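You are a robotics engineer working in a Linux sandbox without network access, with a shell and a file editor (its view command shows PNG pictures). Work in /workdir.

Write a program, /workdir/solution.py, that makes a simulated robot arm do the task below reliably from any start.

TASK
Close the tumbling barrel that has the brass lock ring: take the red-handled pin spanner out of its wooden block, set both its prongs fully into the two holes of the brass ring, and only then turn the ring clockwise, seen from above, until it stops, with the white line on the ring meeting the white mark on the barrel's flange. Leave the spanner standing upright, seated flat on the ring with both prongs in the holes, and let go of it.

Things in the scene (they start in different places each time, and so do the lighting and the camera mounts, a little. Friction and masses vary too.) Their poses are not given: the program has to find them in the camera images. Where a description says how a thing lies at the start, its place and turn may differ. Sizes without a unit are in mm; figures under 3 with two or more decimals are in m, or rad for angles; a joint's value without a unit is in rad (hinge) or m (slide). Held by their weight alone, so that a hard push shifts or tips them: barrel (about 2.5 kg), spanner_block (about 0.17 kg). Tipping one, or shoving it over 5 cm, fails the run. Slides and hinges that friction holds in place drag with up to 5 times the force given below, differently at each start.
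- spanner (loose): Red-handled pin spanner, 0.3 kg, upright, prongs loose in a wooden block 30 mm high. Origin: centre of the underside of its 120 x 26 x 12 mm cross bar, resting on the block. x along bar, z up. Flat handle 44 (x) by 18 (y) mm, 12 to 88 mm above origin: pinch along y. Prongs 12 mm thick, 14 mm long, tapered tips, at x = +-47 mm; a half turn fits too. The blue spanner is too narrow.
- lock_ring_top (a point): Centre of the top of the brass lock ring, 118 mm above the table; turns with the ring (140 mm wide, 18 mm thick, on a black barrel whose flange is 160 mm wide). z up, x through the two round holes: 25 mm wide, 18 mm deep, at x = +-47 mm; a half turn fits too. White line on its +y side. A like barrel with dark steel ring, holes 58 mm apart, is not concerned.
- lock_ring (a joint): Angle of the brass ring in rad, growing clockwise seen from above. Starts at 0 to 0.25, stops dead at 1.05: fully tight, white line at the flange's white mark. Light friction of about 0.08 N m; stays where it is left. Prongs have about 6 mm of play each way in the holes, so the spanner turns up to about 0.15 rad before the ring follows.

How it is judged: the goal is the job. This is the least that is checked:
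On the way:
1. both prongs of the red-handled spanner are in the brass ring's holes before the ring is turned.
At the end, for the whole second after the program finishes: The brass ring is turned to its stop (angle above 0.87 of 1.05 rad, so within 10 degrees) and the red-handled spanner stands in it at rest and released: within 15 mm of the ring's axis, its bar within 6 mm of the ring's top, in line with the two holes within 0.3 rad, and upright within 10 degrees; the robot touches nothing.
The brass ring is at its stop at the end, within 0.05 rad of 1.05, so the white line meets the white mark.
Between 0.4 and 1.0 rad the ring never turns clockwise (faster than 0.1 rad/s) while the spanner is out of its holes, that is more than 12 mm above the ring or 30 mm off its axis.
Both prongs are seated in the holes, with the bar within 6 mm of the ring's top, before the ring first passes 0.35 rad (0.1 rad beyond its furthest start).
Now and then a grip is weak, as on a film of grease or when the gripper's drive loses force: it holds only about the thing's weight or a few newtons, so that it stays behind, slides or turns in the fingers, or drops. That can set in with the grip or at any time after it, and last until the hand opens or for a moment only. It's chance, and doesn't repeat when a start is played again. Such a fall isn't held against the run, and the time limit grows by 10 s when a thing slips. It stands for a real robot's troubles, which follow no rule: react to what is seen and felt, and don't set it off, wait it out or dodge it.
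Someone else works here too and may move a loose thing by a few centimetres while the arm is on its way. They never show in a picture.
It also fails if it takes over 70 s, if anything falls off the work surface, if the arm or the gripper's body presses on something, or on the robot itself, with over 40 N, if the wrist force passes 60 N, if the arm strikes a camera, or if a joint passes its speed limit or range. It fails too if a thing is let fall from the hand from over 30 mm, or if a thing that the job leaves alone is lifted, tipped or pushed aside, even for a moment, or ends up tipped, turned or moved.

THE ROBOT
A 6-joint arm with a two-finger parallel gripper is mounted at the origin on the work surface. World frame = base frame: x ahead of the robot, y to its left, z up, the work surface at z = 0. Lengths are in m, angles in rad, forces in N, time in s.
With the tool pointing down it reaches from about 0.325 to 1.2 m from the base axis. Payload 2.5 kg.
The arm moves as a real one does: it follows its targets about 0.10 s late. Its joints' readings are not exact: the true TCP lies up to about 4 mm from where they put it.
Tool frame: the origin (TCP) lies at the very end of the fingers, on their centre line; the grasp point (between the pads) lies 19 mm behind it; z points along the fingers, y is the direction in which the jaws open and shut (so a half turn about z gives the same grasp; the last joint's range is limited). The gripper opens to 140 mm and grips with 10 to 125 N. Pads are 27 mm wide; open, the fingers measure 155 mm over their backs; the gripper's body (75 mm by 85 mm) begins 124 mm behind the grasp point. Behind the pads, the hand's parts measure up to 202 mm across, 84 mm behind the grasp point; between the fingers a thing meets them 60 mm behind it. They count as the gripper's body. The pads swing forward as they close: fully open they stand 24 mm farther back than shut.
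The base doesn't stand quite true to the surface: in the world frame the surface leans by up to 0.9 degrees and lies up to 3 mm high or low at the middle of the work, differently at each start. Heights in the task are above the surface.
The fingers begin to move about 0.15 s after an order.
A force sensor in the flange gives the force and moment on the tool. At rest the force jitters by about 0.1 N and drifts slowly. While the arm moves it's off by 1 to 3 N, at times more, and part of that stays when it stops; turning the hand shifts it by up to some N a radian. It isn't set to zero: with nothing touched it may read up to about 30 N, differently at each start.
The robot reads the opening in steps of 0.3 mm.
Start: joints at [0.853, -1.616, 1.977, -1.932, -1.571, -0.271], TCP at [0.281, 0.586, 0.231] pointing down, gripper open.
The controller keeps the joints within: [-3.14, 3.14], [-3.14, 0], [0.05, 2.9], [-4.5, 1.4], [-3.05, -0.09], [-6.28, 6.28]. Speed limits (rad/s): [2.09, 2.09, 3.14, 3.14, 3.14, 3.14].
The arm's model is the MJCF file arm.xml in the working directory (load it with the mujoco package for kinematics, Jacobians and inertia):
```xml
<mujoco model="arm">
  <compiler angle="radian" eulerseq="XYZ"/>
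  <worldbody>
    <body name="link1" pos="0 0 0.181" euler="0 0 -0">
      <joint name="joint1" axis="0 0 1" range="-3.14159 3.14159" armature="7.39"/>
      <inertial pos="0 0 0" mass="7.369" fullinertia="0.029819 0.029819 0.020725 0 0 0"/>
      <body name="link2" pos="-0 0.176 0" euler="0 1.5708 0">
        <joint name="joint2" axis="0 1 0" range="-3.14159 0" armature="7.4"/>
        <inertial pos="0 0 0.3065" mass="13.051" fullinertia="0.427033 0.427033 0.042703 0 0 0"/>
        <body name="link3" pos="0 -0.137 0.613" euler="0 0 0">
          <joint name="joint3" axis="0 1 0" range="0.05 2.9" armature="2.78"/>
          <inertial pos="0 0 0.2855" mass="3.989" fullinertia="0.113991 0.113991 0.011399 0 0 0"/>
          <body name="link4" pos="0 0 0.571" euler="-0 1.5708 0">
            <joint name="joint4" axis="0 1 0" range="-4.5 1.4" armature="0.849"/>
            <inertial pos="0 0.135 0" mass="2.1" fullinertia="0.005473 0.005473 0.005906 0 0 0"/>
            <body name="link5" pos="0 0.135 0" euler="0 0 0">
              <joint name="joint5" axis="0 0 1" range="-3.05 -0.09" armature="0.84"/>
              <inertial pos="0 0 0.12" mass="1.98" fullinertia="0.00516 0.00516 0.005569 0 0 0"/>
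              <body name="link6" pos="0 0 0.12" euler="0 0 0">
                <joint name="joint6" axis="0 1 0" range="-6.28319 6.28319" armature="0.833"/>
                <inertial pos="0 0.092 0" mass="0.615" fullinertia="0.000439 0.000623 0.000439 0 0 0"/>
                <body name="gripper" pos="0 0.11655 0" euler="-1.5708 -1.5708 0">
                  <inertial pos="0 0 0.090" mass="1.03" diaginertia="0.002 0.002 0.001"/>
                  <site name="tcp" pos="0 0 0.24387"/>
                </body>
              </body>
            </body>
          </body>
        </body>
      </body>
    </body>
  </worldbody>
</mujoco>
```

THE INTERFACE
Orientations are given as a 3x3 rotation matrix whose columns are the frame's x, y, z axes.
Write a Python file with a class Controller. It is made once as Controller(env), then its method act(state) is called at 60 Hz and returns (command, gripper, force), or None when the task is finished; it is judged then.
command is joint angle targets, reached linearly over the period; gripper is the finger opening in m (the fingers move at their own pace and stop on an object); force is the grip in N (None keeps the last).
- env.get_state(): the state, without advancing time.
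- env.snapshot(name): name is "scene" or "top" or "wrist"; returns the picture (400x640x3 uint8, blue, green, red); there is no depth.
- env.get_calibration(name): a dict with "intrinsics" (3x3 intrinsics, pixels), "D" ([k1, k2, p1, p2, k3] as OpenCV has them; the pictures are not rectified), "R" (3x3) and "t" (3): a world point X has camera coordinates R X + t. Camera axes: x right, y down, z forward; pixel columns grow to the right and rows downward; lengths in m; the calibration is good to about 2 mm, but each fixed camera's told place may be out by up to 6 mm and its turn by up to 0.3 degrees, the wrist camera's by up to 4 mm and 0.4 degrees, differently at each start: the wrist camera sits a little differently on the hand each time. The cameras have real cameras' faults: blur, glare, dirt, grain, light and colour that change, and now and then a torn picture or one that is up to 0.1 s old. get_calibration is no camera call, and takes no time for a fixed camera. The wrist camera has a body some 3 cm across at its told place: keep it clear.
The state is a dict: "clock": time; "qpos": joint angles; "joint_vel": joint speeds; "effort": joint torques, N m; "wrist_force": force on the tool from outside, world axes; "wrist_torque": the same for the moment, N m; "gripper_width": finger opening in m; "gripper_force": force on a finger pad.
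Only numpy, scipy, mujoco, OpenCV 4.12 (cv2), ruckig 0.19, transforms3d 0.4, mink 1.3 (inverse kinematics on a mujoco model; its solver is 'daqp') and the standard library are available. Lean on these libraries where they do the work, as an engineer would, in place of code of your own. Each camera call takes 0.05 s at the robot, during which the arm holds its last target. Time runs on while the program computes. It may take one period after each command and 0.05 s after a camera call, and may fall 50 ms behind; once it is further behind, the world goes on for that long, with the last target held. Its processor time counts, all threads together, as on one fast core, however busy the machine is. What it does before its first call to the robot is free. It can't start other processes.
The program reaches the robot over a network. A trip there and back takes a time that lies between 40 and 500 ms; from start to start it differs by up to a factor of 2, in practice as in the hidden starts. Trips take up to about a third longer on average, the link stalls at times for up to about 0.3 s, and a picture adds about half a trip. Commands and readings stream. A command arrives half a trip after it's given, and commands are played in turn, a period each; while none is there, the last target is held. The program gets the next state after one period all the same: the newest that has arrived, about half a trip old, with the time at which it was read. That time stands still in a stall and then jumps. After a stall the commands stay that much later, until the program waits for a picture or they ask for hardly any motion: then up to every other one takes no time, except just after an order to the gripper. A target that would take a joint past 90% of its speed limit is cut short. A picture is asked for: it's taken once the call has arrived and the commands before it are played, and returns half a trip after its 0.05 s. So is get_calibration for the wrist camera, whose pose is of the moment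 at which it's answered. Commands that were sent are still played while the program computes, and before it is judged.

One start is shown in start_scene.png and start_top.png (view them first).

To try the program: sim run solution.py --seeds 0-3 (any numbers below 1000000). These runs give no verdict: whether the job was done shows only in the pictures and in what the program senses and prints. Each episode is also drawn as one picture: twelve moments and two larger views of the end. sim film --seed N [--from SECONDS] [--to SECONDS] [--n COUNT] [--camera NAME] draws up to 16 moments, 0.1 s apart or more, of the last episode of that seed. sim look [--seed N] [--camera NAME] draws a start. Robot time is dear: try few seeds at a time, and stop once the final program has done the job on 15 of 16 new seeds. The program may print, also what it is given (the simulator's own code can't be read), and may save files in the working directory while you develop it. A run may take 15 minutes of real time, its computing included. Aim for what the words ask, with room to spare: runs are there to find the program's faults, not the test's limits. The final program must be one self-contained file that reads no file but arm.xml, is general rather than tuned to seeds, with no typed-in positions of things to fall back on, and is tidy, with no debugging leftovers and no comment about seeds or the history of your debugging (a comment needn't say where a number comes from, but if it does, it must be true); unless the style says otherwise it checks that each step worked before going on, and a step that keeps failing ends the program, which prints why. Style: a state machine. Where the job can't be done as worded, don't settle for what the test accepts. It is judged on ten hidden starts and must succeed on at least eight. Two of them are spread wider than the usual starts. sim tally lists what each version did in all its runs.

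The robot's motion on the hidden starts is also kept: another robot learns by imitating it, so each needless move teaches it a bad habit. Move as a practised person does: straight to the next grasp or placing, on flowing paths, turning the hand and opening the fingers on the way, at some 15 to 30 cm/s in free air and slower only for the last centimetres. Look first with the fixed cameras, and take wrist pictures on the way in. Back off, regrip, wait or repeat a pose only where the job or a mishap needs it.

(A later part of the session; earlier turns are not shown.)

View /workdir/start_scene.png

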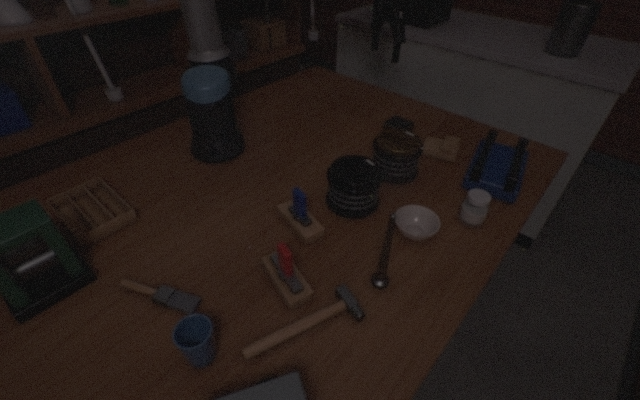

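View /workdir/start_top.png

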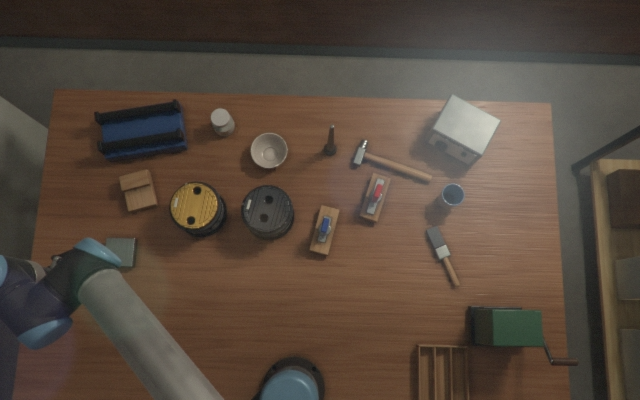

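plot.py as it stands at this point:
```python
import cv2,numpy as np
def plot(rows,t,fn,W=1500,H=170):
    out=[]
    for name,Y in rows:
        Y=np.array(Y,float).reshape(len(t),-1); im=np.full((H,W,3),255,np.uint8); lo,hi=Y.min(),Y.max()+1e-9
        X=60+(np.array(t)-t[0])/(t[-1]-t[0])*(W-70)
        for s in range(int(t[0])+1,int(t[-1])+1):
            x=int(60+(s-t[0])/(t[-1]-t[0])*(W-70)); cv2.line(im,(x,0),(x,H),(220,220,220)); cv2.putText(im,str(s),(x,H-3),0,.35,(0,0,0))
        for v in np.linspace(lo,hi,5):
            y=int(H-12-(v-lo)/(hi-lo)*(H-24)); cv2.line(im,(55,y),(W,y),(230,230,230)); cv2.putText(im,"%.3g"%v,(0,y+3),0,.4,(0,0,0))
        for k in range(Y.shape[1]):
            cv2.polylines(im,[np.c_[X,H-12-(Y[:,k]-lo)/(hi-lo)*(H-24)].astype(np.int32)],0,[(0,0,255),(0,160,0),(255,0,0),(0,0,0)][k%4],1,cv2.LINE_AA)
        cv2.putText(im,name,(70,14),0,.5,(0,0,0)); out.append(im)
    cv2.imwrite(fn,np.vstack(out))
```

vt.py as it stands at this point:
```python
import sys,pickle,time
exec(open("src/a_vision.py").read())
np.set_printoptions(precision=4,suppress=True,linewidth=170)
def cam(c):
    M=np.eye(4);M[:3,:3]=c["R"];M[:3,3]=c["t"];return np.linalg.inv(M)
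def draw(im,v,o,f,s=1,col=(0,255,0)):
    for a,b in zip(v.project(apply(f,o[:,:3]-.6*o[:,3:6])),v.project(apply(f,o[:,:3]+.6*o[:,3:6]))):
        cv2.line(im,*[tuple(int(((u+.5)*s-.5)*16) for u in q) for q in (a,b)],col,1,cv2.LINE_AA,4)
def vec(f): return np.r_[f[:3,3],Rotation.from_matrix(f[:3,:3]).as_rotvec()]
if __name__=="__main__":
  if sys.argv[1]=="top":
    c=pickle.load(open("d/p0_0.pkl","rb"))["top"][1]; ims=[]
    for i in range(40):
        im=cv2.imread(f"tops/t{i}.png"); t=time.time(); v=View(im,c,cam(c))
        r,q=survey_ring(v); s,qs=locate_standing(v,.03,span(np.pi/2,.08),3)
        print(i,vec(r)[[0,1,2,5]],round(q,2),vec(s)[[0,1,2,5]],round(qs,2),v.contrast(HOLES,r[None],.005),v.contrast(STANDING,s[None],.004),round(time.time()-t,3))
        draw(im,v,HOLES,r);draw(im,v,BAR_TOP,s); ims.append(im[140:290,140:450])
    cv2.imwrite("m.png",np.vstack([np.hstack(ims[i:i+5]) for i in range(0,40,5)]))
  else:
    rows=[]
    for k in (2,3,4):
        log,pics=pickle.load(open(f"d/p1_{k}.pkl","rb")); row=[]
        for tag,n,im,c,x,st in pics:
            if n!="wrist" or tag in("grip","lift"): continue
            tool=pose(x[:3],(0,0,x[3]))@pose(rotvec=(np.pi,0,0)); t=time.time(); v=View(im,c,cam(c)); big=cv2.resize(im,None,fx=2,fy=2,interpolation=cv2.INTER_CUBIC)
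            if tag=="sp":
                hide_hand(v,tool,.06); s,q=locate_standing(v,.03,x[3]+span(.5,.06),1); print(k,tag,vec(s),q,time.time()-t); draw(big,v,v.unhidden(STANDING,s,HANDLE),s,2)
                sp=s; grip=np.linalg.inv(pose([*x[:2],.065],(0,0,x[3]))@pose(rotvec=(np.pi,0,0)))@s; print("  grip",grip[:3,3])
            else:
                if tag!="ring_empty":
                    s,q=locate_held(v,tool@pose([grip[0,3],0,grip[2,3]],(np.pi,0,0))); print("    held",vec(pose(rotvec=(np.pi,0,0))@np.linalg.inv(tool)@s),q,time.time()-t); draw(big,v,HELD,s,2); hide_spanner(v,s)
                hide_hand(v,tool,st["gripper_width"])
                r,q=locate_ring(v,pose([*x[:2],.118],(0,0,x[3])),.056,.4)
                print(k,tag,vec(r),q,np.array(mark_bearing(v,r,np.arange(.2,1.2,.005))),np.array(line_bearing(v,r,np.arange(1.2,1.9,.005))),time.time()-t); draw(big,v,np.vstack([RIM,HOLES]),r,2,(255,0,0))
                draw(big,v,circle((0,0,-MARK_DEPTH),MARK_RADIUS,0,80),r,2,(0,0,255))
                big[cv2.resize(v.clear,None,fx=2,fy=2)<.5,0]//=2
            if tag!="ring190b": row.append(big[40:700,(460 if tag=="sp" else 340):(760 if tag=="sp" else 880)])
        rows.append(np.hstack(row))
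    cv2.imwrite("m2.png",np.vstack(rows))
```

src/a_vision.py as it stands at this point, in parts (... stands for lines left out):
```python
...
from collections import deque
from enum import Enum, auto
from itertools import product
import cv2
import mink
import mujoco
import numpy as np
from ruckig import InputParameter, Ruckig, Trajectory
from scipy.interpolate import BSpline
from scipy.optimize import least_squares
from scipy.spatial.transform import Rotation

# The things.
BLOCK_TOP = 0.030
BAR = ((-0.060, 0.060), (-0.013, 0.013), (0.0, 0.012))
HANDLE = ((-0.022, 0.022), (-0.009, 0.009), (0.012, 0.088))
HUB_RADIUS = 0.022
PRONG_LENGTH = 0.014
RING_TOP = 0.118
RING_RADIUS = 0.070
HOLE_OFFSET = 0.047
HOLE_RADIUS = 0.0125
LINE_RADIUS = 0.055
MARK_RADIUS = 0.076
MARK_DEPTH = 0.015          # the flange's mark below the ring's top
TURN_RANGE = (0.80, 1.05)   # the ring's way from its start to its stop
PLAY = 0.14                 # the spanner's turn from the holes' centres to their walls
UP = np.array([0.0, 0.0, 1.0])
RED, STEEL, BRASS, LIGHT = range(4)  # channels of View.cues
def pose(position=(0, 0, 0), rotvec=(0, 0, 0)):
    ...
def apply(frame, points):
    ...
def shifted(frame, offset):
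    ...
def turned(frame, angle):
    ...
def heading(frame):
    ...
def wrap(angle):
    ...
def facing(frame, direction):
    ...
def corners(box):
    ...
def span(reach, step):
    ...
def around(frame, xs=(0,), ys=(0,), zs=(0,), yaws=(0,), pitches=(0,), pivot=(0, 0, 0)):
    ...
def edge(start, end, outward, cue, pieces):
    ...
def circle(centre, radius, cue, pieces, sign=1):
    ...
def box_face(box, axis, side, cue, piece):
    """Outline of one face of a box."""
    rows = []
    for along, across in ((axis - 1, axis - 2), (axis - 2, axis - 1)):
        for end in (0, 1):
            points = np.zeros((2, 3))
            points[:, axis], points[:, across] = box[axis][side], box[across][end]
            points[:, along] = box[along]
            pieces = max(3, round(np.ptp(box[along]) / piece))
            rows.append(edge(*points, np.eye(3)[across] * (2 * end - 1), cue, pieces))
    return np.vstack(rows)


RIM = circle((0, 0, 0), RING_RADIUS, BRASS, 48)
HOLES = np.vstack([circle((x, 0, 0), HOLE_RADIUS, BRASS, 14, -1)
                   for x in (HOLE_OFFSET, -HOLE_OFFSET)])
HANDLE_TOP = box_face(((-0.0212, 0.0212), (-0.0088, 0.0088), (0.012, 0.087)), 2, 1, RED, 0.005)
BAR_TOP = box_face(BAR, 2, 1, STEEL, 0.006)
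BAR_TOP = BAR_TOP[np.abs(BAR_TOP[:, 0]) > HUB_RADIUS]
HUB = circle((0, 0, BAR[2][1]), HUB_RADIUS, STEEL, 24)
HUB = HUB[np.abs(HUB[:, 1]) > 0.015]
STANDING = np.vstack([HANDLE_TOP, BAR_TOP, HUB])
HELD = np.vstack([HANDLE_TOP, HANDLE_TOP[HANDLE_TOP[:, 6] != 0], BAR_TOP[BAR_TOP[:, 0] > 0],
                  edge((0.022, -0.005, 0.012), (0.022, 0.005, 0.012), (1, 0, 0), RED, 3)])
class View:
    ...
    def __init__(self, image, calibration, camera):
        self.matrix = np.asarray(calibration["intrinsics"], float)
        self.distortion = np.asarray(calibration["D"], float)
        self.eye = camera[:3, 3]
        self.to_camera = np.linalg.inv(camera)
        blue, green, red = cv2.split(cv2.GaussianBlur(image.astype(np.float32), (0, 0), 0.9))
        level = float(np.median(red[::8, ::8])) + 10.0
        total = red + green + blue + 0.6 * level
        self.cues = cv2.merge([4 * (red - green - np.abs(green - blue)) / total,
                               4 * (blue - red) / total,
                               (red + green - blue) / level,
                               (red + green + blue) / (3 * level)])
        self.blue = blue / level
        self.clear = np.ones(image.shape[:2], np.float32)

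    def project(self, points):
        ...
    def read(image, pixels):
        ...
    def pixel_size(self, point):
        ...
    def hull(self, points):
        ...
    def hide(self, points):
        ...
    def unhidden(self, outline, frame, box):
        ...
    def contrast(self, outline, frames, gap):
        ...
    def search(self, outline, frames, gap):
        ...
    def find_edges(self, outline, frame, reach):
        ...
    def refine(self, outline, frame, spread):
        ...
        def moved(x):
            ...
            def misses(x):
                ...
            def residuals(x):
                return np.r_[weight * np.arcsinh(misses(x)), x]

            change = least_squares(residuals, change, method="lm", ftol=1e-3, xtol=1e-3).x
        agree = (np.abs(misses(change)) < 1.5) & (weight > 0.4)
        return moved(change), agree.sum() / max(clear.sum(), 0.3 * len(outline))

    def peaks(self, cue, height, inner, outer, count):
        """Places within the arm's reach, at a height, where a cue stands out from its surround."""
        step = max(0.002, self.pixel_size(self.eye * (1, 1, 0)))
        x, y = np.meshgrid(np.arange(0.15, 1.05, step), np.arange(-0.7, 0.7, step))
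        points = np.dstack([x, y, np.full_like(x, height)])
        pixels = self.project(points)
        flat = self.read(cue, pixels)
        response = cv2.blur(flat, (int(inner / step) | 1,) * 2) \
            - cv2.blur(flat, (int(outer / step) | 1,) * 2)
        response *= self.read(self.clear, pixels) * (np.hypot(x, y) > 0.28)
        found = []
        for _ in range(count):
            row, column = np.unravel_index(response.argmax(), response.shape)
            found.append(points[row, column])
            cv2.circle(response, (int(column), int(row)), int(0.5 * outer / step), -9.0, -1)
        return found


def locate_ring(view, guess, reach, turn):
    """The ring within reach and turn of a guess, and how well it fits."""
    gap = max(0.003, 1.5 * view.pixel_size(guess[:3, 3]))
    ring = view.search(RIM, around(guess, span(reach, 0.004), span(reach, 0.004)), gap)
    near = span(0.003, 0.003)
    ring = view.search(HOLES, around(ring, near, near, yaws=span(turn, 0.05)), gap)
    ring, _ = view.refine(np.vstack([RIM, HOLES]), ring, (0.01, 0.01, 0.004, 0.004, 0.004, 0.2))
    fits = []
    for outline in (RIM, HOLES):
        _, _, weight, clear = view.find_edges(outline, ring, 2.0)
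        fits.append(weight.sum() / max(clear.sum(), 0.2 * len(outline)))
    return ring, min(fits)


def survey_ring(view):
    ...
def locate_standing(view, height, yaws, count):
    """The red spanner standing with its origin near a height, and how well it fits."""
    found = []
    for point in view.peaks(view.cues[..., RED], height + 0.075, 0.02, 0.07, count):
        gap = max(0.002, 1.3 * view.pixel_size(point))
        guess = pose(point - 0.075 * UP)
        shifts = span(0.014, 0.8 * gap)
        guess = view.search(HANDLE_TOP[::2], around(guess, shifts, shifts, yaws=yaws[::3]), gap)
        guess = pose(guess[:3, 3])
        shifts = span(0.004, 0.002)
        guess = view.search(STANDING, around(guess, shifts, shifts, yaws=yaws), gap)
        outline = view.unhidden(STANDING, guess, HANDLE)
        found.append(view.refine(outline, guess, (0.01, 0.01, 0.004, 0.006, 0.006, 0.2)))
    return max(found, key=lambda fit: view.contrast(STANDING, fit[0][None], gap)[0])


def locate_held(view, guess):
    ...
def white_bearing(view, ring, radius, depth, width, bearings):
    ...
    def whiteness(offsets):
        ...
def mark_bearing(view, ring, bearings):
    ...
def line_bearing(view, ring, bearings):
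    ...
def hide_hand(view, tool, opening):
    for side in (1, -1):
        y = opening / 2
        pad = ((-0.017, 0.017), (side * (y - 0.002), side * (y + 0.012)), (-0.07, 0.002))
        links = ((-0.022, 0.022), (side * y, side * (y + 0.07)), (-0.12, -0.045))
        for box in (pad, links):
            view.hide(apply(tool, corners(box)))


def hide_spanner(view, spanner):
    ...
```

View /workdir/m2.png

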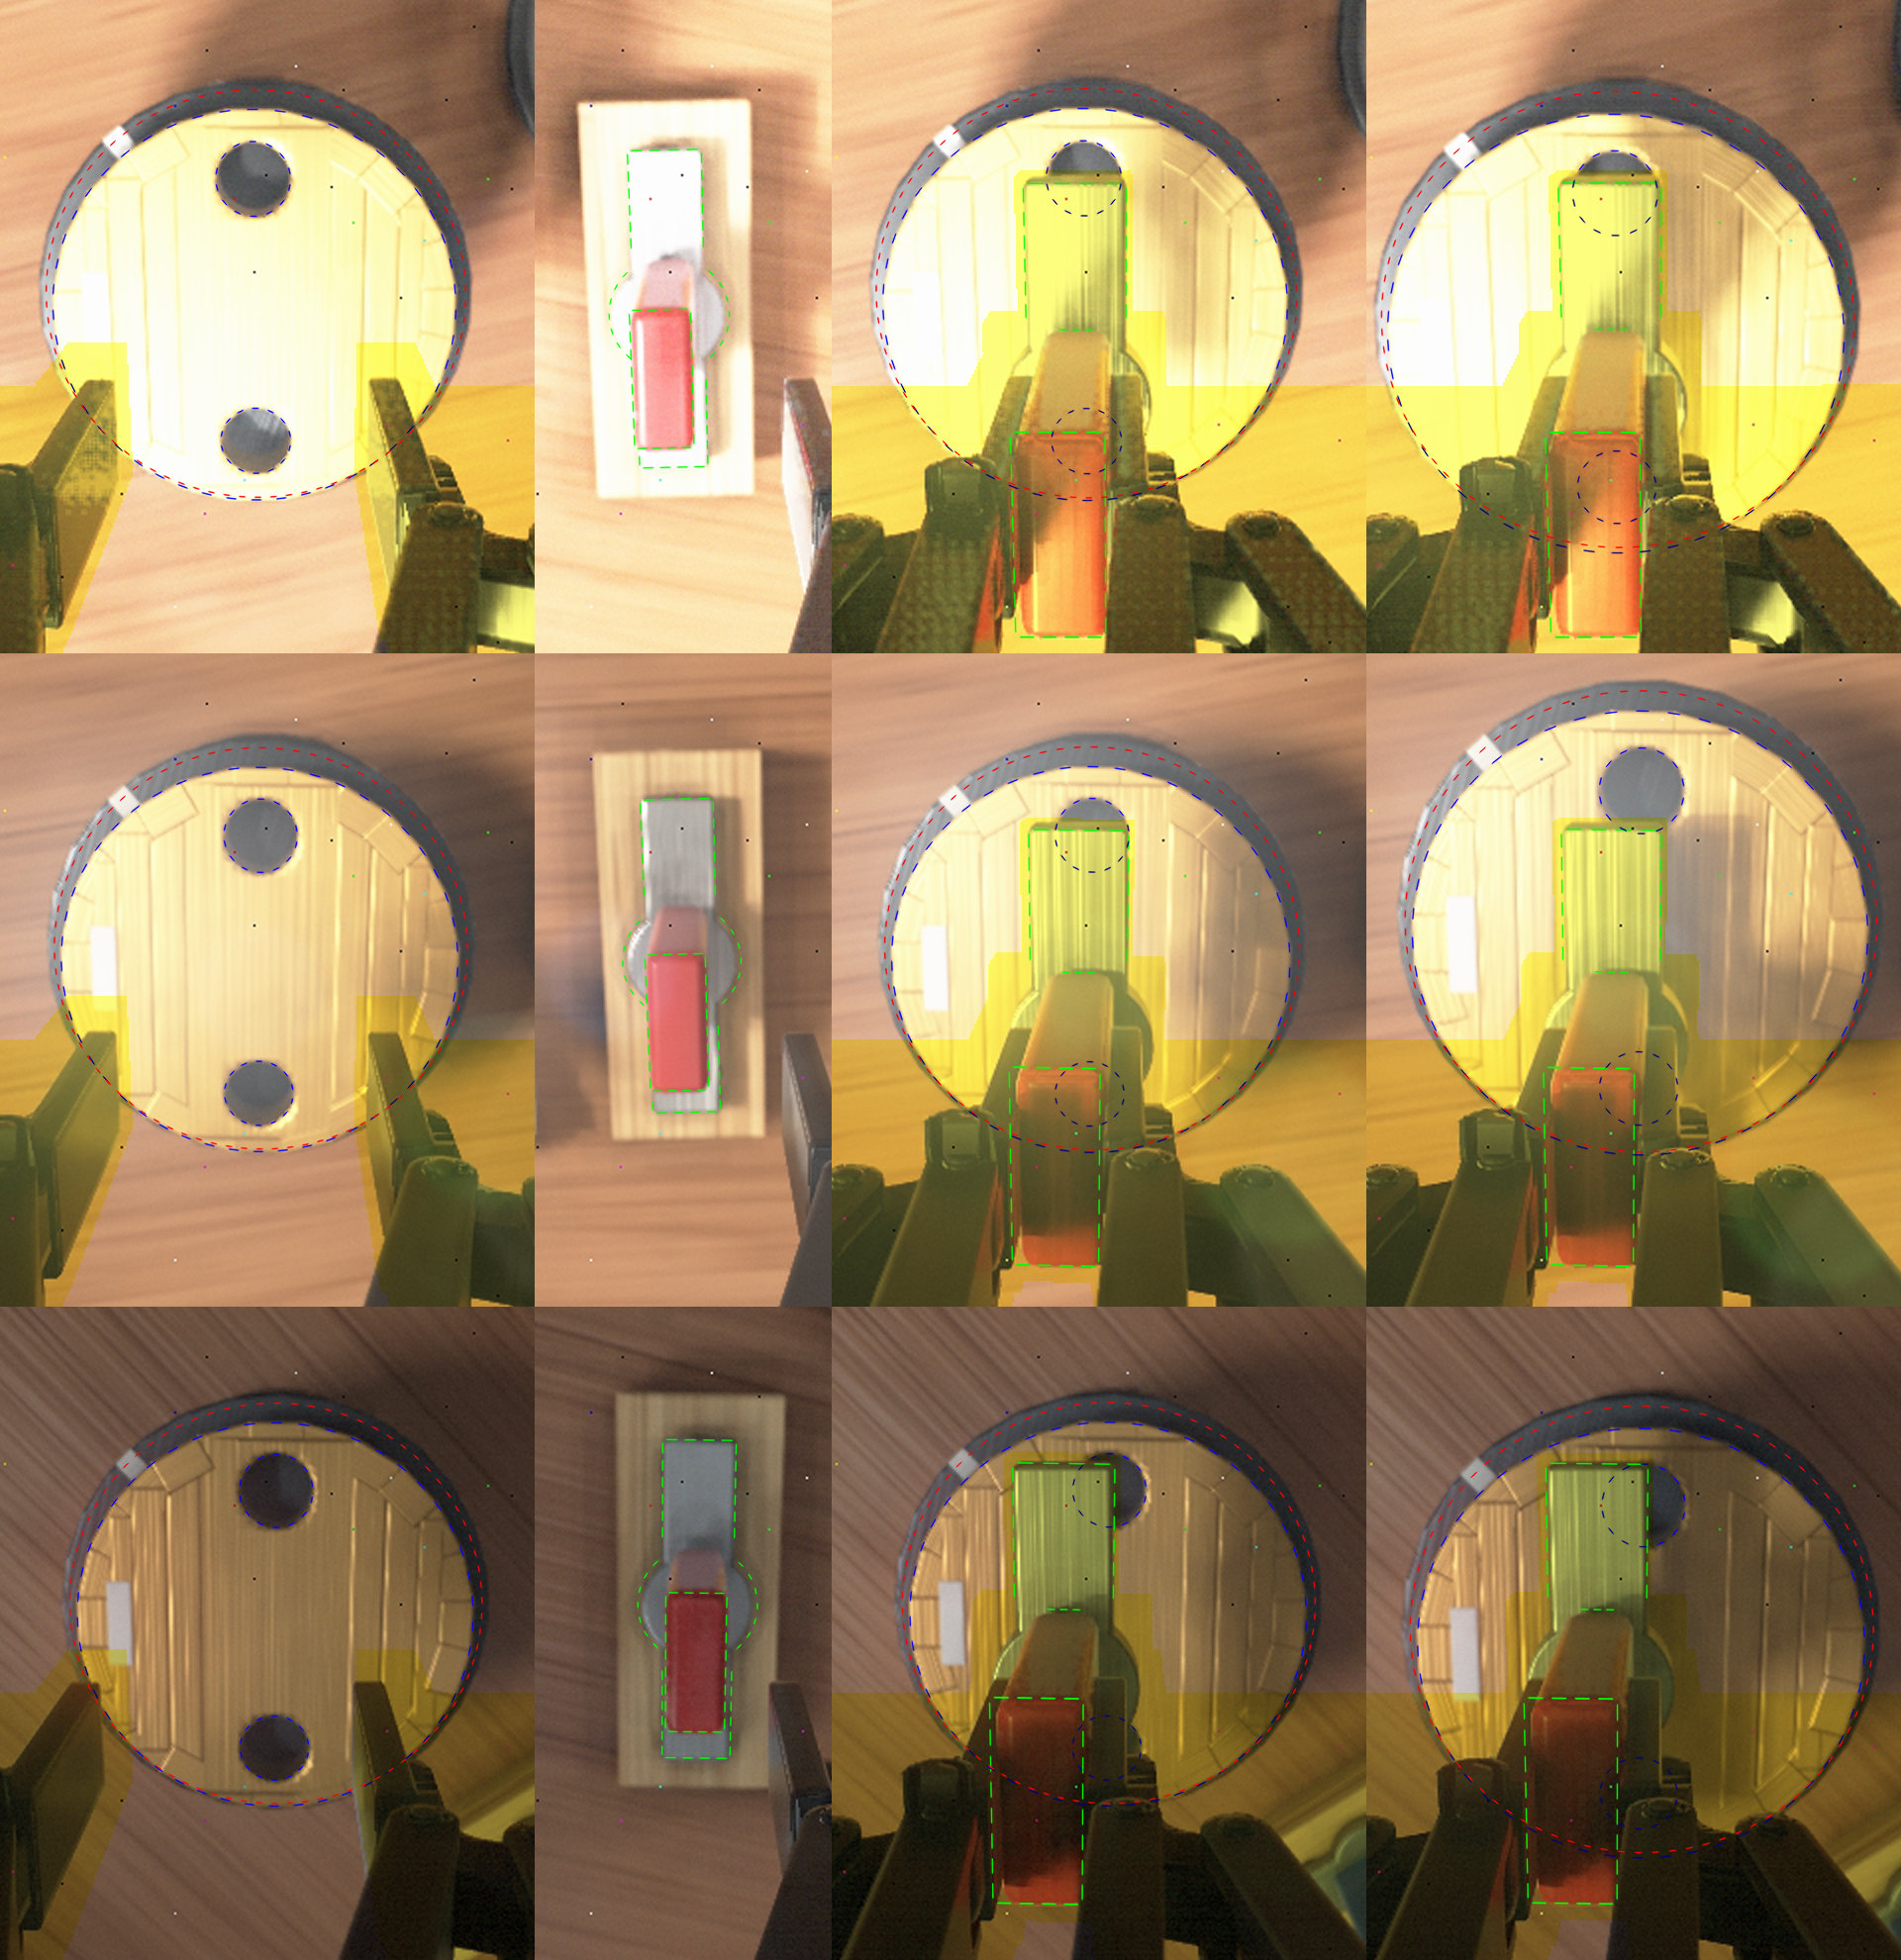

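```bash
cd /workdir; python - <<'E'
import re
s=open("src/a_vision.py").read()
s=s.replace('''[4 * (red - green - np.abs(green - blue)) / total,
                               4 * (blue - red) / total,''','''[np.maximum(4 * (red - green - np.abs(green - blue)) / total, -0.25),
                               np.minimum(4 * (blue - red) / total, 0.05),''')
a=s.index("    def peaks("); b=s.index("def locate_ring")
s=s[:a]+'''    def on_plane(self, pixel, height):
        ray = cv2.undistortPoints(np.array([[pixel]], float), self.matrix, self.distortion)[0, 0]
        ray = self.to_camera[:3, :3].T @ np.r_[ray, 1.0]
        return self.eye + ray * (height - self.eye[2]) / ray[2]

    def peaks(self, cue, height, inner, outer, count):
        """Places within the arm's reach, at a height, where a cue stands out from its surround."""
        size = self.pixel_size(self.on_plane(self.matrix[:2, 2], height))
        response = cv2.blur(cue, (int(inner / size) | 1,) * 2) \\
            - cv2.blur(cue, (int(outer / size) | 1,) * 2)
        response *= self.clear
        found = []
        for _ in range(40):
            pixel = cv2.minMaxLoc(response)[3]
            cv2.circle(response, pixel, int(0.5 * outer / size), -9.0, -1)
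            point = self.on_plane(pixel, height)
            if point[0] > 0 and 0.28 < np.hypot(*point[:2]) < 1.05:
                found.append(point)
            if len(found) == count:
                break
        return found


'''+s[b:]
s=s.replace("return max(found, key=lambda fit: view.contrast(STANDING, fit[0][None], gap)[0])",'''return max(found, default=(None, 0.0),
               key=lambda fit: fit[1] * view.contrast(HANDLE_TOP, fit[0][None], gap)[0])''')
s=s.replace("pad = ((-0.017, 0.017)","pad = ((-0.014, 0.014)").replace("links = ((-0.022, 0.022), (side * y, side * (y + 0.07)), (-0.12, -0.045))","links = ((-0.015, 0.015), (side * y, side * (y + 0.07)), (-0.13, -0.06))").replace("(-0.07, 0.002))","(-0.07, 0.0))")
s=s.replace("RING_RADIUS = 0.070","RING_RADIUS = 0.0705").replace("HUB_RADIUS = 0.022","HUB_RADIUS = 0.021").replace("(-0.0088, 0.0088)","(-0.0085, 0.0085)")
open("src/a_vision.py","w").write(s)
E
cat > src/b_control.py <<'E'


# ---------------------------------------------------------------- motion

PERIOD = 1 / 60
FREE_SPEED = 0.28
NEAR_SPEED = 0.12
ENTRY_SPEED = 0.03
TOUCH_SPEED = 0.010
LINEAR_LIMITS = (0.8, 5.0)   # acceleration, jerk
TURN_SPEED = 0.8
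FEEL_SPEED = 0.12
ANGULAR_LIMITS = (2.5, 15.0)
SWING_SPEED = 1.2            # the hand's rotation in free air


def progress(legs, limits):
    """Distance covered at each period, rest to rest, along legs of (end, top speed)."""
    legs = [leg for i, leg in enumerate(legs) if leg[0] > max([0] + [e for e, _ in legs[:i]])]
    request = InputParameter(1)
    request.max_acceleration, request.max_jerk = [limits[0]], [limits[1]]
    time = PERIOD
    for (end, speed), (_, next_speed) in zip(legs, legs[1:] + [(0, 0.0)]):
        length = end - request.current_position[0]
        request.max_velocity, request.target_position = [speed], [end]
        request.target_velocity = [min(speed, next_speed, (0.5 * limits[1] * length ** 2) ** (1 / 3))]
        trajectory = Trajectory(1)
        Ruckig(1).calculate(request, trajectory)
        while time < trajectory.duration:
            yield trajectory.at_time(time)[0][0]
            time += PERIOD
        time -= trajectory.duration
        request.current_position = request.target_position
        request.current_velocity = request.target_velocity
    yield request.current_position[0]


class Path:
    """From one pose to another by way of rounded corners, turning the hand on the way."""

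    def __init__(self, start, via, goal, turning=(0.0, 1.0)):
        points = np.array([start[:3, 3], *via, goal[:3, 3]])
        degree = min(2, len(points) - 1)
        knots = np.r_[[0] * degree, np.linspace(0, 1, len(points) - degree + 1), [1] * degree]
        self.points = BSpline(knots, points, degree)(np.linspace(0, 1, 600))
        self.arc = np.r_[0, np.cumsum(np.linalg.norm(np.diff(self.points, axis=0), axis=1) + 1e-9)]
        self.length = self.arc[-1]
        self.start, self.turning = start, turning
        self.rotation = Rotation.from_matrix(goal[:3, :3] @ start[:3, :3].T).as_rotvec()
        swing_time = 1.5 * np.linalg.norm(self.rotation) / SWING_SPEED + 1e-6
        self.top_speed = self.length * np.ptp(turning) / swing_time

    def __call__(self, distance):
        share = np.interp(distance / self.length, self.turning, (0, 1))
        frame = pose(rotvec=self.rotation * share * share * (3 - 2 * share)) @ self.start
        frame[:3, 3] = [np.interp(distance, self.arc, axis) for axis in self.points.T]
        return frame


class Arm:
    """Kinematics of the arm."""

    def __init__(self):
        model = mujoco.MjModel.from_xml_path("arm.xml")
        self.wanted, self.measured = mink.Configuration(model), mink.Configuration(model)
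        self.task = mink.FrameTask("tcp", "site", position_cost=1.0, orientation_cost=1.0)

    def tool(self, joints):
        self.measured.update(np.asarray(joints, float))
        return self.measured.get_transform_frame_to_world("tcp", "site").as_matrix()

    def joints(self, tool):
        self.task.set_target(mink.SE3.from_matrix(tool))
        for _ in range(2):
            velocity = mink.solve_ik(self.wanted, [self.task], PERIOD, "daqp", damping=1e-6)
            self.wanted.integrate_inplace(velocity, PERIOD)
        return self.wanted.q.copy()


# ---------------------------------------------------------------- the job

OPENING = 0.072
CARRY_GRIP = 25.0
TURN_GRIP = 60.0
GRASP = pose((0, 0, 0.028), (np.pi, 0, 0))  # the tool in the spanner's frame
SIGHT_HEIGHT = 0.088         # the tool above its grasp when it looks at the spanner
CARRY_HEIGHT = 0.225
HOVER = (-0.016, 0, 0.042)   # the spanner in the ring's frame, where a hole shows past the bar
CONTACT_FORCE = 6.0
STOP_TORQUE = 0.25
GOOD_FIT = 0.55
MAX_VISITS = 6


class Step(Enum):
    SURVEY = auto()
    APPROACH = auto()
    GRASP = auto()
    CARRY = auto()
    SIGHT_RING = auto()
    SEAT = auto()
    TURN = auto()
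    RELEASE = auto()
    VERIFY = auto()
    DONE = auto()


class Controller:
    """State machine: each step is a generator that yields once a period and returns the next."""

    def __init__(self, env):
        cv2.setNumThreads(1)
        self.env = env
        self.arm = Arm()
        self.state = env.get_state()
        self.arm.wanted.update(np.asarray(self.state["qpos"], float))
        self.target = self.tool = self.arm.tool(self.state["qpos"])
        self.opening, self.grip = self.state["gripper_width"], CARRY_GRIP
        self.loads = deque(maxlen=8)
        self.lens = env.get_calibration("wrist")
        self.mount = np.linalg.inv(self.tool) @ self.camera_pose(self.lens)
        self.ring = self.spanner = self.held = self.way = None
        self.machine = self.run()

    def act(self, state):
        self.sense(state)
        if next(self.machine, Step.DONE) is Step.DONE:
            return None
        return self.arm.joints(self.target), self.opening, self.grip

    def run(self):
        step, visits = Step.SURVEY, dict.fromkeys(Step, 0)
        while step is not Step.DONE:
            visits[step] += 1
            if visits[step] > MAX_VISITS:
                print(f"Giving up: {step.name} keeps failing.")
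                return
            step = yield from getattr(self, step.name.lower())()

    def report(self, trouble, step):
        print(f"{self.state['clock']:.1f} s: {trouble}; next: {step.name}")
        return step

    # Senses.

    def sense(self, state):
        self.state = state
        self.tool = self.arm.tool(state["qpos"])
        self.loads.append(np.r_[state["wrist_force"], state["wrist_torque"]])

    def load(self, samples=3):
        """Force and moment on the tool, averaged over the latest readings."""
        return np.mean(list(self.loads)[-samples:], 0)

    def holding(self):
        return 0.012 < self.state["gripper_width"] < 0.024

    @staticmethod
    def camera_pose(calibration):
        matrix = np.eye(4)
        matrix[:3, :3], matrix[:3, 3] = calibration["R"], calibration["t"]
        return np.linalg.inv(matrix)

    def fixed_view(self, name):
        calibration = self.env.get_calibration(name)
        return View(self.env.snapshot(name), calibration, self.camera_pose(calibration))

    def wrist_view(self):
        yield from self.dwell(0.15)
        image = self.env.snapshot("wrist")
        self.sense(self.env.get_state())
        return View(image, self.lens, self.tool @ self.mount)

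    # Movements.

    def dwell(self, seconds, until=lambda: False):
        for _ in range(round(seconds / PERIOD)):
            if until():
                return
            yield

    def follow(self, curve, legs, limits, stop):
        """Move along a curve; returns whether the stop condition cut the move short."""
        for distance in progress(legs, limits):
            if stop():
                return True
            self.target = curve(distance)
            yield
        return False

    def move(self, goal, via=(), speed=FREE_SPEED, stop=lambda: False, turning=(0.0, 1.0), slow=()):
        """Move to a pose; slow lists (distance left, speed from there on)."""
        path = Path(self.target, via, goal, turning)
        ends = [path.length - left for left, _ in slow] + [path.length]
        speeds = [min(v, path.top_speed) for v in [speed] + [v for _, v in slow]]
        return (yield from self.follow(path, list(zip(ends, speeds)), LINEAR_LIMITS, stop))

    def pressed(self, limit):
        """A stop condition: the tool is pushed up by more than the limit, counted from now."""
        rest = self.load(8)[2]
        return lambda: self.load()[2] - rest > limit

    def tool_for(self, spanner):
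        return spanner @ np.linalg.inv(self.held)

    # Steps.

    def survey(self):
        view = self.fixed_view("top")
        ring, ring_fit = survey_ring(view)
        spanner, fit = locate_standing(view, BLOCK_TOP, span(np.pi / 2, 0.08), 3)
        yield
        if min(ring_fit, fit) < GOOD_FIT:
            return self.report("ring or spanner not found from above", Step.SURVEY)
        self.ring = facing(pose((*ring[:2, 3], RING_TOP), heading(ring) * UP), ring[:, 3])
        self.spanner = facing(pose((*spanner[:2, 3], BLOCK_TOP), heading(spanner) * UP), self.ring[:, 0])
        return Step.APPROACH

    def approach(self):
        self.opening, self.grip = OPENING, CARRY_GRIP
        goal = shifted(self.spanner @ GRASP, SIGHT_HEIGHT * UP)
        yield from self.move(goal, [goal[:3, 3] + 0.06 * UP])
        view = yield from self.wrist_view()
        hide_hand(view, self.tool, OPENING)
        spanner, fit = locate_standing(view, self.spanner[2, 3], heading(self.spanner) + span(0.6, 0.06), 1)
        self.note("standing", spanner, fit)
        if fit < GOOD_FIT:
            return self.report("spanner not seen from the wrist", Step.APPROACH)
        self.spanner = pose(spanner[:3, 3], heading(spanner) * UP)
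        return Step.GRASP

    def grasp(self):
        goal = self.spanner @ GRASP
        over = np.r_[goal[:2, 3], self.target[2, 3] - 0.015]
        if (yield from self.move(goal, [over], NEAR_SPEED, self.pressed(8.0), (0, 0.6))):
            return self.report("the fingers met something", Step.DONE)
        self.opening = 0.0
        yield from self.dwell(1.5, lambda: self.state["gripper_force"] > 0.6 * self.grip)
        if not self.holding():
            return self.report("nothing gripped", Step.DONE)
        self.held = np.linalg.inv(GRASP)
        return Step.CARRY

    def carry(self):
        goal = self.tool_for(self.ring @ pose(HOVER))
        here = self.target[:3, 3]
        via = [here + 0.02 * UP, np.r_[here[:2], CARRY_HEIGHT], np.r_[goal[:2, 3], CARRY_HEIGHT]]
        way = via[2] - via[1]
        if np.linalg.norm(way) > 0.22:
            via.insert(2, via[1] + 0.2 * way / np.linalg.norm(way))
        if (yield from self.move(goal, via, stop=lambda: not self.holding(), turning=(0.2, 1.0))):
            return self.report("the spanner is lost", Step.DONE)
        return Step.SIGHT_RING

    def sight_ring(self):
        view = yield from self.wrist_view()
        spanner, fit = locate_held(view, self.tool @ self.held)
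        self.note("held", np.linalg.inv(self.tool @ np.linalg.inv(GRASP)) @ spanner, fit)
        hide_hand(view, self.tool, self.state["gripper_width"])
        hide_spanner(view, spanner)
        ring, ring_fit = locate_ring(view, self.ring, 0.056, 0.4)
        self.note("ring", ring, ring_fit)
        if min(fit, ring_fit) < GOOD_FIT:
            return self.report("ring or held spanner not seen", Step.SIGHT_RING)
        self.held = pose((np.linalg.inv(self.tool) @ spanner)[:3, 3], (np.pi, 0, 0))
        self.ring = pose(ring[:3, 3], heading(ring) * UP)
        bearing, clarity = mark_bearing(view, self.ring, np.arange(0.4, 0.9, 0.005))
        self.way = np.pi / 2 - bearing
        self.note("way", self.way, clarity)
        return Step.SEAT

    def seat(self):
        seat = self.tool_for(self.ring)
        via = [seat[:3, 3] + 0.030 * UP, seat[:3, 3] + 0.012 * UP]
        touched = yield from self.move(shifted(seat, -0.010 * UP), via, NEAR_SPEED, self.pressed(CONTACT_FORCE),
                                       (0, 0.4), [(0.030, ENTRY_SPEED), (0.015, TOUCH_SPEED)])
        gap = self.tool[2, 3] - seat[2, 3]
        self.note("gap", gap, touched)
        if gap > PRONG_LENGTH / 2:
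            return self.report("the prongs missed the holes", Step.DONE)
        lift = self.tool[2, 3] + 0.0008 - self.target[2, 3]
        yield from self.move(shifted(self.target, lift * UP))
        yield from self.dwell(0.3)
        return Step.TURN

    def turn(self):
        self.grip = TURN_GRIP
        start = self.target
        axis = start @ self.held @ pose((0, -(-self.held[1, 3]) * 0, 0))
        rest = self.load(8)[5]
        near = self.way + PLAY - 0.10
        drag = []

        def stopped():
            angle = wrap(heading(start) - heading(self.tool))
            torque = self.load()[5] - rest
            if 0.3 < angle < near - 0.05:
                drag.append(torque)
            return angle > near - 0.05 and torque > np.median(drag) + STOP_TORQUE

        def curve(angle):
            return turned(axis, -angle) @ np.linalg.inv(axis) @ start

        felt = yield from self.follow(curve, [(near, TURN_SPEED), (near + 0.25, FEEL_SPEED)], ANGULAR_LIMITS, stopped)
        angle = wrap(heading(start) - heading(self.tool))
        self.note("stop", np.array([angle - self.way, np.median(drag)]), felt)
        sent = wrap(heading(start) - heading(self.target))
        yield from self.follow(lambda back: curve(sent - back), [(sent - angle + 0.08, TURN_SPEED)], ANGULAR_LIMITS, lambda: False)
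        self.ring = turned(self.ring, -self.way)
        return Step.RELEASE

    def release(self):
        self.opening = OPENING
        yield from self.dwell(1.5, lambda: self.state["gripper_width"] > 0.03)
        yield from self.move(shifted(self.target, SIGHT_HEIGHT * UP))
        return Step.VERIFY

    def verify(self):
        view = yield from self.wrist_view()
        hide_hand(view, self.tool, OPENING)
        spanner, fit = locate_standing(view, self.ring[2, 3], heading(self.ring) + span(0.6, 0.06), 1)
        self.note("end", np.linalg.inv(self.ring) @ spanner, fit)
        b = np.pi / 2 + span(0.4, 0.005)
        self.note("marks", np.r_[mark_bearing(view, self.ring, b), line_bearing(view, self.ring, b)], 0)
        return Step.DONE
E
cat > src/dbg.py <<'E'


import pickle as _pk, os as _os, time as _time
np.set_printoptions(precision=4,suppress=True,linewidth=170)
class _Env:
    def __init__(s,env,o): s.env=env; s.o=o
    def get_state(s): return s.env.get_state()
    def get_calibration(s,n): return s.env.get_calibration(n)
    def snapshot(s,n):
        im=s.env.snapshot(n); st=s.env.get_state()
        s.o._pics.append(dict(name=n,im=im,st=st,cal=s.o.lens if n=="wrist" else s.env.get_calibration(n),tool=s.o.arm.tool(st["qpos"]),mount=s.o.mount,ring=s.o.ring,spanner=s.o.spanner,held=s.o.held,step=s.o._step))
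        return im
_Base=Controller
class Controller(_Base):
    def __init__(s,env):
        s._pics=[]; s._log=[]; s._step=""; s._id="%d_%d"%(_time.time()*10%1e7,_os.getpid()); s._n=0
        for k in Step:
            if hasattr(s,k.name.lower()):
                def wrapf(f,k=k):
                    def g():
                        s._step=k.name; return (yield from f())
                    return g
                setattr(s,k.name.lower(),wrapf(getattr(s,k.name.lower())))
        super().__init__(_Env(env,s)); print("id",s._id)
    def note(s,tag,x,q):
        x=np.asarray(x)
        if x.shape==(4,4): x=np.r_[x[:3,3],Rotation.from_matrix(x[:3,:3]).as_rotvec()]
        print("%.2f"%s.state["clock"],tag,x,np.round(q,2))
    def _save(s): _pk.dump((s._log,s._pics),open("/workdir/d/r%s.pkl"%s._id,"wb"))
    def act(s,st):
        try: r=super().act(st)
        except Exception: s._save(); raise
        s._log.append((st,s.target[:3,3].copy(),heading(s.target),s.tool[:3,3].copy(),heading(s.tool),s._step))
        if r is None: s._save()
        return r
E
cat > rp.py <<'E'
import sys,pickle,numpy as np,cv2,glob
from plot import plot
log,pics=pickle.load(open(glob.glob("d/r%s*.pkl"%sys.argv[1])[0],"rb"))
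if len(sys.argv)>2: log=[l for l in log if float(sys.argv[2])<l[0]["clock"]<float(sys.argv[3])]
t=[l[0]["clock"] for l in log]; g=lambda k:np.array([l[0][k] for l in log]); c=lambda i:np.array([l[i] for l in log])
print([(round(l[0]["clock"],2),l[5]) for a,l in zip(log,log[1:]) if a[5]!=l[5]])
T=g("wrist_torque")-g("wrist_torque")[0]
plot([("z",np.c_[c(1)[:,2],c(3)[:,2]]),("yaw",np.c_[c(2),c(4)]),("F",g("wrist_force")-g("wrist_force")[0]),("Txy",T[:,:2]),("Tz",T[:,2]),("w",np.minimum(g("gripper_width"),.025)),("gf",g("gripper_force"))],t,"m.png",H=150)
ims=[p["im"] for p in pics]
while len(ims)%3: ims.append(ims[0]*0)
cv2.imwrite("m2.png",np.vstack([np.hstack(ims[i:i+3]) for i in range(0,len(ims),3)]))
E
cat src/a_vision.py src/b_control.py src/dbg.py > dev.py; python vt.py top | awk '{print}' | cut -c1-120; sim run dev.py --seeds 0-3
```

```text
0 [ 0.5819  0.2903  0.1166 -0.2492] 1.0 [ 0.615  -0.093   0.0299  0.2363] 0.94 [0.9536] [0.4452] 0.119
1 [0.426  0.1087 0.1183 0.7912] 1.0 [ 0.6016 -0.257   0.0299  0.2461] 1.0 [0.9869] [0.5078] 0.121
2 [ 0.5719  0.2716  0.1177 -0.1744] 1.0 [ 0.537  -0.2934  0.03   -0.0109] 0.98 [0.9997] [0.5455] 0.109
3 [0.492  0.1458 0.1162 0.5159] 1.0 [ 0.5864 -0.1832  0.0302 -0.0376] 0.95 [0.9946] [0.4657] 0.109
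4 [ 0.5749  0.3513  0.115  -0.0046] 1.0 [ 0.5498 -0.3141  0.0295  0.251 ] 1.0 [0.9583] [0.5497] 0.128
5 [0.5965 0.0069 0.1154 0.2379] 1.0 [ 0.5511 -0.1958  0.0303  0.0734] 0.94 [0.9874] [0.4588] 0.111
6 [0.4384 0.2387 0.1185 0.247 ] 1.0 [ 0.5436 -0.2612  0.0298 -0.0666] 0.94 [0.9665] [0.4699] 0.108
7 [0.4384 0.1727 0.1184 0.0807] 1.0 [ 0.5349 -0.211   0.0297 -0.5331] 1.0 [0.9923] [0.561] 0.113
8 [0.6659 0.2166 0.1161 0.7602] 1.0 [ 0.4641 -0.2222  0.0296 -0.6334] 0.94 [0.9805] [0.5709] 0.125
9 [0.6546 0.0317 0.116  0.5789] 1.0 [ 0.6161 -0.22    0.0295 -0.4189] 0.89 [0.9735] [0.4557] 0.134
10 [ 0.5341  0.2324  0.115  -0.128 ] 1.0 [ 0.4886 -0.3897  0.0293 -0.3316] 0.98 [0.9754] [0.5427] 0.117
11 [ 0.4502  0.3173  0.1147 -0.1665] 1.0 [ 0.4022 -0.2284  0.0297  0.1902] 0.94 [0.8759] [0.2945] 0.116
12 [ 0.6557  0.1685  0.1192 -0.0999] 1.0 [ 0.6163 -0.1309  0.0296 -0.0449] 0.94 [0.9928] [0.5367] 0.122
13 [0.5624 0.0878 0.1166 0.1089] 1.0 [ 0.5908 -0.0741  0.0296 -0.2532] 0.97 [0.9966] [0.5489] 0.112
14 [0.5262 0.1501 0.118  0.8372] 1.0 [ 0.4629 -0.0929  0.0297  0.4808] 0.98 [0.9949] [0.5386] 0.103
15 [ 0.5859  0.3259  0.1154 -0.2474] 1.0 [ 0.6114 -0.3379  0.0297  0.1284] 1.0 [0.9806] [0.5256] 0.121
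16 [ 0.5565 -0.0071  0.1178  0.1527] 1.0 [ 0.4408 -0.1941  0.0299 -0.8257] 0.95 [0.9905] [0.5497] 0.1
17 [0.6451 0.2867 0.1175 0.2103] 1.0 [ 0.4626 -0.1811  0.0301 -0.4089] 0.92 [0.9933] [0.4758] 0.104
18 [0.6209 0.0966 0.1179 0.0281] 1.0 [ 0.5442 -0.1809  0.0292  0.4142] 0.98 [0.9595] [0.4539] 0.109
19 [ 0.5321  0.1488  0.1153 -0.1332] 1.0 [ 0.4175 -0.3517  0.029  -0.0214] 1.0 [0.9857] [0.5387] 0.105
20 [0.5944 0.1212 0.1148 0.4879] 1.0 [ 0.4662 -0.1579  0.0292 -0.2341] 0.92 [0.9771] [0.56] 0.114
21 [ 0.6903  0.2209  0.1181 -0.0043] 1.0 [ 0.4876 -0.0486  0.0292  0.8852] 0.95 [0.994] [0.5224] 0.107
22 [0.6316 0.1706 0.1175 0.5627] 1.0 [ 0.4655 -0.2726  0.0298  0.0668] 0.98 [0.9987] [0.4747] 0.113
23 [ 0.5134  0.2018  0.116  -0.1865] 1.0 [ 0.5271 -0.2369  0.0297 -0.2765] 1.0 [0.9852] [0.5836] 0.129
24 [0.5215 0.1482 0.1153 0.4199] 1.0 [ 0.5626 -0.1437  0.0293  0.6926] 1.0 [0.9978] [0.5502] 0.106
25 [0.4664 0.2822 0.1138 0.2392] 1.0 [ 0.5589 -0.2144  0.0295 -0.6074] 0.97 [0.986] [0.5107] 0.104
26 [0.4866 0.2977 0.1162 0.516 ] 1.0 [ 0.4804 -0.4256  0.0297  0.3843] 1.0 [0.977] [0.5552] 0.116
27 [0.6067 0.1174 0.1157 0.1916] 1.0 [ 0.4686 -0.0456  0.0295  0.2656] 0.95 [0.9902] [0.5884] 0.107
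28 [ 0.4754  0.3431  0.1132 -0.1895] 1.0 [ 0.5495 -0.2243  0.029   0.4343] 1.0 [0.968] [0.4862] 0.101
29 [0.396  0.2473 0.118  0.182 ] 1.0 [ 0.5006 -0.3649  0.0302  0.4967] 1.0 [0.9981] [0.5596] 0.127
30 [0.4436 0.1921 0.1179 0.3934] 1.0 [ 0.4811 -0.1862  0.03    0.1262] 1.0 [0.9957] [0.5772] 0.115
31 [0.6279 0.0898 0.1167 0.2599] 1.0 [ 0.3273 -0.3129  0.03    0.1156] 1.0 [0.9868] [0.5055] 0.11
32 [0.6248 0.0961 0.117  0.1775] 1.0 [ 0.529  -0.2519  0.0296  0.2838] 1.0 [0.9891] [0.4524] 0.113
33 [0.6421 0.1206 0.1201 0.1184] 1.0 [ 0.4672 -0.1841  0.0302 -0.49  ] 0.97 [0.9842] [0.5602] 0.118
34 [0.5456 0.3197 0.1134 0.4213] 1.0 [ 0.6111 -0.1894  0.0291  0.4688] 1.0 [0.9833] [0.5075] 0.112
35 [0.5432 0.1429 0.1181 0.9814] 1.0 [ 0.6078 -0.1409  0.0307  0.1688] 0.95 [0.9621] [0.4973] 0.148
36 [0.4181 0.4071 0.1194 0.2719] 1.0 [ 0.5354 -0.1536  0.0299  0.187 ] 0.92 [0.9847] [0.5312] 0.158
37 [0.4166 0.1702 0.1177 0.5321] 1.0 [ 0.4752 -0.0338  0.03   -0.0364] 0.95 [0.9707] [0.4653] 0.116
38 [0.5206 0.3006 0.115  0.6085] 1.0 [ 0.409  -0.1598  0.0291 -0.2433] 0.95 [0.9823] [0.5889] 0.117
39 [0.5757 0.2101 0.1174 0.1571] 1.0 [ 0.3977 -0.2329  0.0294 -0.6044] 0.98 [0.9956] [0.4731] 0.135
seed 0: stopped at 10.51 s: the program stopped with an error, or used up its computing time (10.51 s, 0.2 s of it while the program computed)
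  peaks (forces smoothed over 0.04 s; joint_speed as a share of its limit): {'wrist_N': 8.68, 'joint_speed': 0.29}
  printed:
    Traceback (most recent call last):
      File "/workdir/dev.py", line 707, in act
        try: r=super().act(st)
               ~~~~~~~~~~~^^^^
      File "/workdir/dev.py", line 478, in act
        if next(self.machine, Step.DONE) is Step.DONE:
           ~~~~^^^^^^^^^^^^^^^^^^^^^^^^^
      File "/workdir/dev.py", line 489, in run
        step = yield from getattr(self, step.name.lower())()
               ^^^^^^^^^^^^^^^^^^^^^^^^^^^^^^^^^^^^^^^^^^^^^
      File "/workdir/dev.py", line 697, in g
        s._step=k.name; return (yield from f())
                                ^^^^^^^^^^^^^^
      File "/workdir/dev.py", line 629, in seat
        self.note("gap", gap, touched)
        ~~~~~~~~~^^^^^^^^^^^^^^^^^^^^^
      File "/workdir/dev.py", line 704, in note
        print("%.2f"%s.state["clock"],tag,x,np.round(q,2))
                                            ~~~~~~~~^^^^^
    numpy._core._exceptions._UFuncOutputCastingError: Cannot cast ufunc 'multiply' output from dtype('float64') to dtype('bool') with casting rule 'same_kind'
    id 2167547_8157
    4.17 standing [ 0.6145 -0.0922  0.0287  0.0125  0.0012  0.2252] 0.98
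    8.55 held [-0.0001 -0.0002  0.0043  0.0022  0.0172  0.0016] 0.92
    8.55 ring [ 0.5805  0.2926  0.1256  0.0006  0.0001 -0.2498] 0.94
    8.55 way 0.8757963267948963 0.39
seed 1: stopped at 11.20 s: the program stopped with an error, or used up its computing time (11.2 s, 0.19 s of it while the program computed)
  peaks (forces smoothed over 0.04 s; joint_speed as a share of its limit): {'wrist_N': 12.23, 'joint_speed': 0.29}
  printed:
    Traceback (most recent call last):
      File "/workdir/dev.py", line 707, in act
        try: r=super().act(st)
               ~~~~~~~~~~~^^^^
      File "/workdir/dev.py", line 478, in act
        if next(self.machine, Step.DONE) is Step.DONE:
           ~~~~^^^^^^^^^^^^^^^^^^^^^^^^^
      File "/workdir/dev.py", line 489, in run
        step = yield from getattr(self, step.name.lower())()
               ^^^^^^^^^^^^^^^^^^^^^^^^^^^^^^^^^^^^^^^^^^^^^
      File "/workdir/dev.py", line 697, in g
        s._step=k.name; return (yield from f())
                                ^^^^^^^^^^^^^^
      File "/workdir/dev.py", line 629, in seat
        self.note("gap", gap, touched)
        ~~~~~~~~~^^^^^^^^^^^^^^^^^^^^^
      File "/workdir/dev.py", line 704, in note
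        print("%.2f"%s.state["clock"],tag,x,np.round(q,2))
                                            ~~~~~~~~^^^^^
    numpy._core._exceptions._UFuncOutputCastingError: Cannot cast ufunc 'multiply' output from dtype('float64') to dtype('bool') with casting rule 'same_kind'
    id 2167546_8156
    4.74 standing [ 0.6106 -0.269   0.0263  0.001   0.0094  0.2446] 1.0
    9.32 held [-0.0008  0.0042  0.0025 -0.0029  0.0347 -0.0088] 0.86
    9.32 ring [0.4335 0.0947 0.1196 0.0003 0.0006 0.7888] 1.0
    9.32 way 0.7957963267948962 0.36
seed 2: stopped at 11.67 s: the program stopped with an error, or used up its computing time (11.67 s, 0.18 s of it while the program computed)
  peaks (forces smoothed over 0.04 s; joint_speed as a share of its limit): {'wrist_N': 6.27, 'joint_speed': 0.32}; upsets: ['barrel was moved 19 mm at 9.5 s']
  printed:
    Traceback (most recent call last):
      File "/workdir/dev.py", line 707, in act
        try: r=super().act(st)
               ~~~~~~~~~~~^^^^
      File "/workdir/dev.py", line 478, in act
        if next(self.machine, Step.DONE) is Step.DONE:
           ~~~~^^^^^^^^^^^^^^^^^^^^^^^^^
      File "/workdir/dev.py", line 489, in run
        step = yield from getattr(self, step.name.lower())()
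               ^^^^^^^^^^^^^^^^^^^^^^^^^^^^^^^^^^^^^^^^^^^^^
      File "/workdir/dev.py", line 697, in g
        s._step=k.name; return (yield from f())
                                ^^^^^^^^^^^^^^
      File "/workdir/dev.py", line 629, in seat
        self.note("gap", gap, touched)
        ~~~~~~~~~^^^^^^^^^^^^^^^^^^^^^
      File "/workdir/dev.py", line 704, in note
        print("%.2f"%s.state["clock"],tag,x,np.round(q,2))
                                            ~~~~~~~~^^^^^
    numpy._core._exceptions._UFuncOutputCastingError: Cannot cast ufunc 'multiply' output from dtype('float64') to dtype('bool') with casting rule 'same_kind'
    id 2167547_8155
    4.69 standing [ 0.526  -0.2661  0.0231  0.0074  0.0004 -0.0298] 1.0
    9.89 held [-0.0004 -0.      0.0004 -0.0032  0.024  -0.0048] 0.76
    9.89 ring [ 0.583   0.2853  0.1205 -0.     -0.0004 -0.1895] 1.0
    9.89 way 0.8507963267948963 0.2
seed 3: stopped at 10.92 s: the program stopped with an error, or used up its computing time (10.92 s, 0.2 s of it while the program computed)
  peaks (forces smoothed over 0.04 s; joint_speed as a share of its limit): {'wrist_N': 13.07, 'joint_speed': 0.3}; upsets: ['barrel was moved 25 mm at 2.2 s']
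  printed:
    Traceback (most recent call last):
      File "/workdir/dev.py", line 707, in act
        try: r=super().act(st)
               ~~~~~~~~~~~^^^^
      File "/workdir/dev.py", line 478, in act
        if next(self.machine, Step.DONE) is Step.DONE:
           ~~~~^^^^^^^^^^^^^^^^^^^^^^^^^
      File "/workdir/dev.py", line 489, in run
        step = yield from getattr(self, step.name.lower())()
               ^^^^^^^^^^^^^^^^^^^^^^^^^^^^^^^^^^^^^^^^^^^^^
      File "/workdir/dev.py", line 697, in g
        s._step=k.name; return (yield from f())
                                ^^^^^^^^^^^^^^
      File "/workdir/dev.py", line 629, in seat
        self.note("gap", gap, touched)
        ~~~~~~~~~^^^^^^^^^^^^^^^^^^^^^
      File "/workdir/dev.py", line 704, in note
        print("%.2f"%s.state["clock"],tag,x,np.round(q,2))
                                            ~~~~~~~~^^^^^
    numpy._core._exceptions._UFuncOutputCastingError: Cannot cast ufunc 'multiply' output from dtype('float64') to dtype('bool') with casting rule 'same_kind'
    id 2167547_8158
    4.60 standing [ 0.5678 -0.1846  0.0246  0.0026 -0.0044 -0.0386] 1.0
    9.07 held [0.0003 0.001  0.005  0.003  0.0142 0.0004] 0.92
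    9.07 ring [ 0.4596  0.1676  0.1163 -0.0007 -0.0013  0.5213] 1.0
    9.07 way 0.9757963267948964 0.56
seed 0 drawn, picture: /workdir/pics/film_9_0.png
seed 1 drawn, picture: /workdir/pics/film_9_1.png
seed 2 drawn, picture: /workdir/pics/film_9_2.png
seed 3 drawn, picture: /workdir/pics/film_9_3.png
4 run
```

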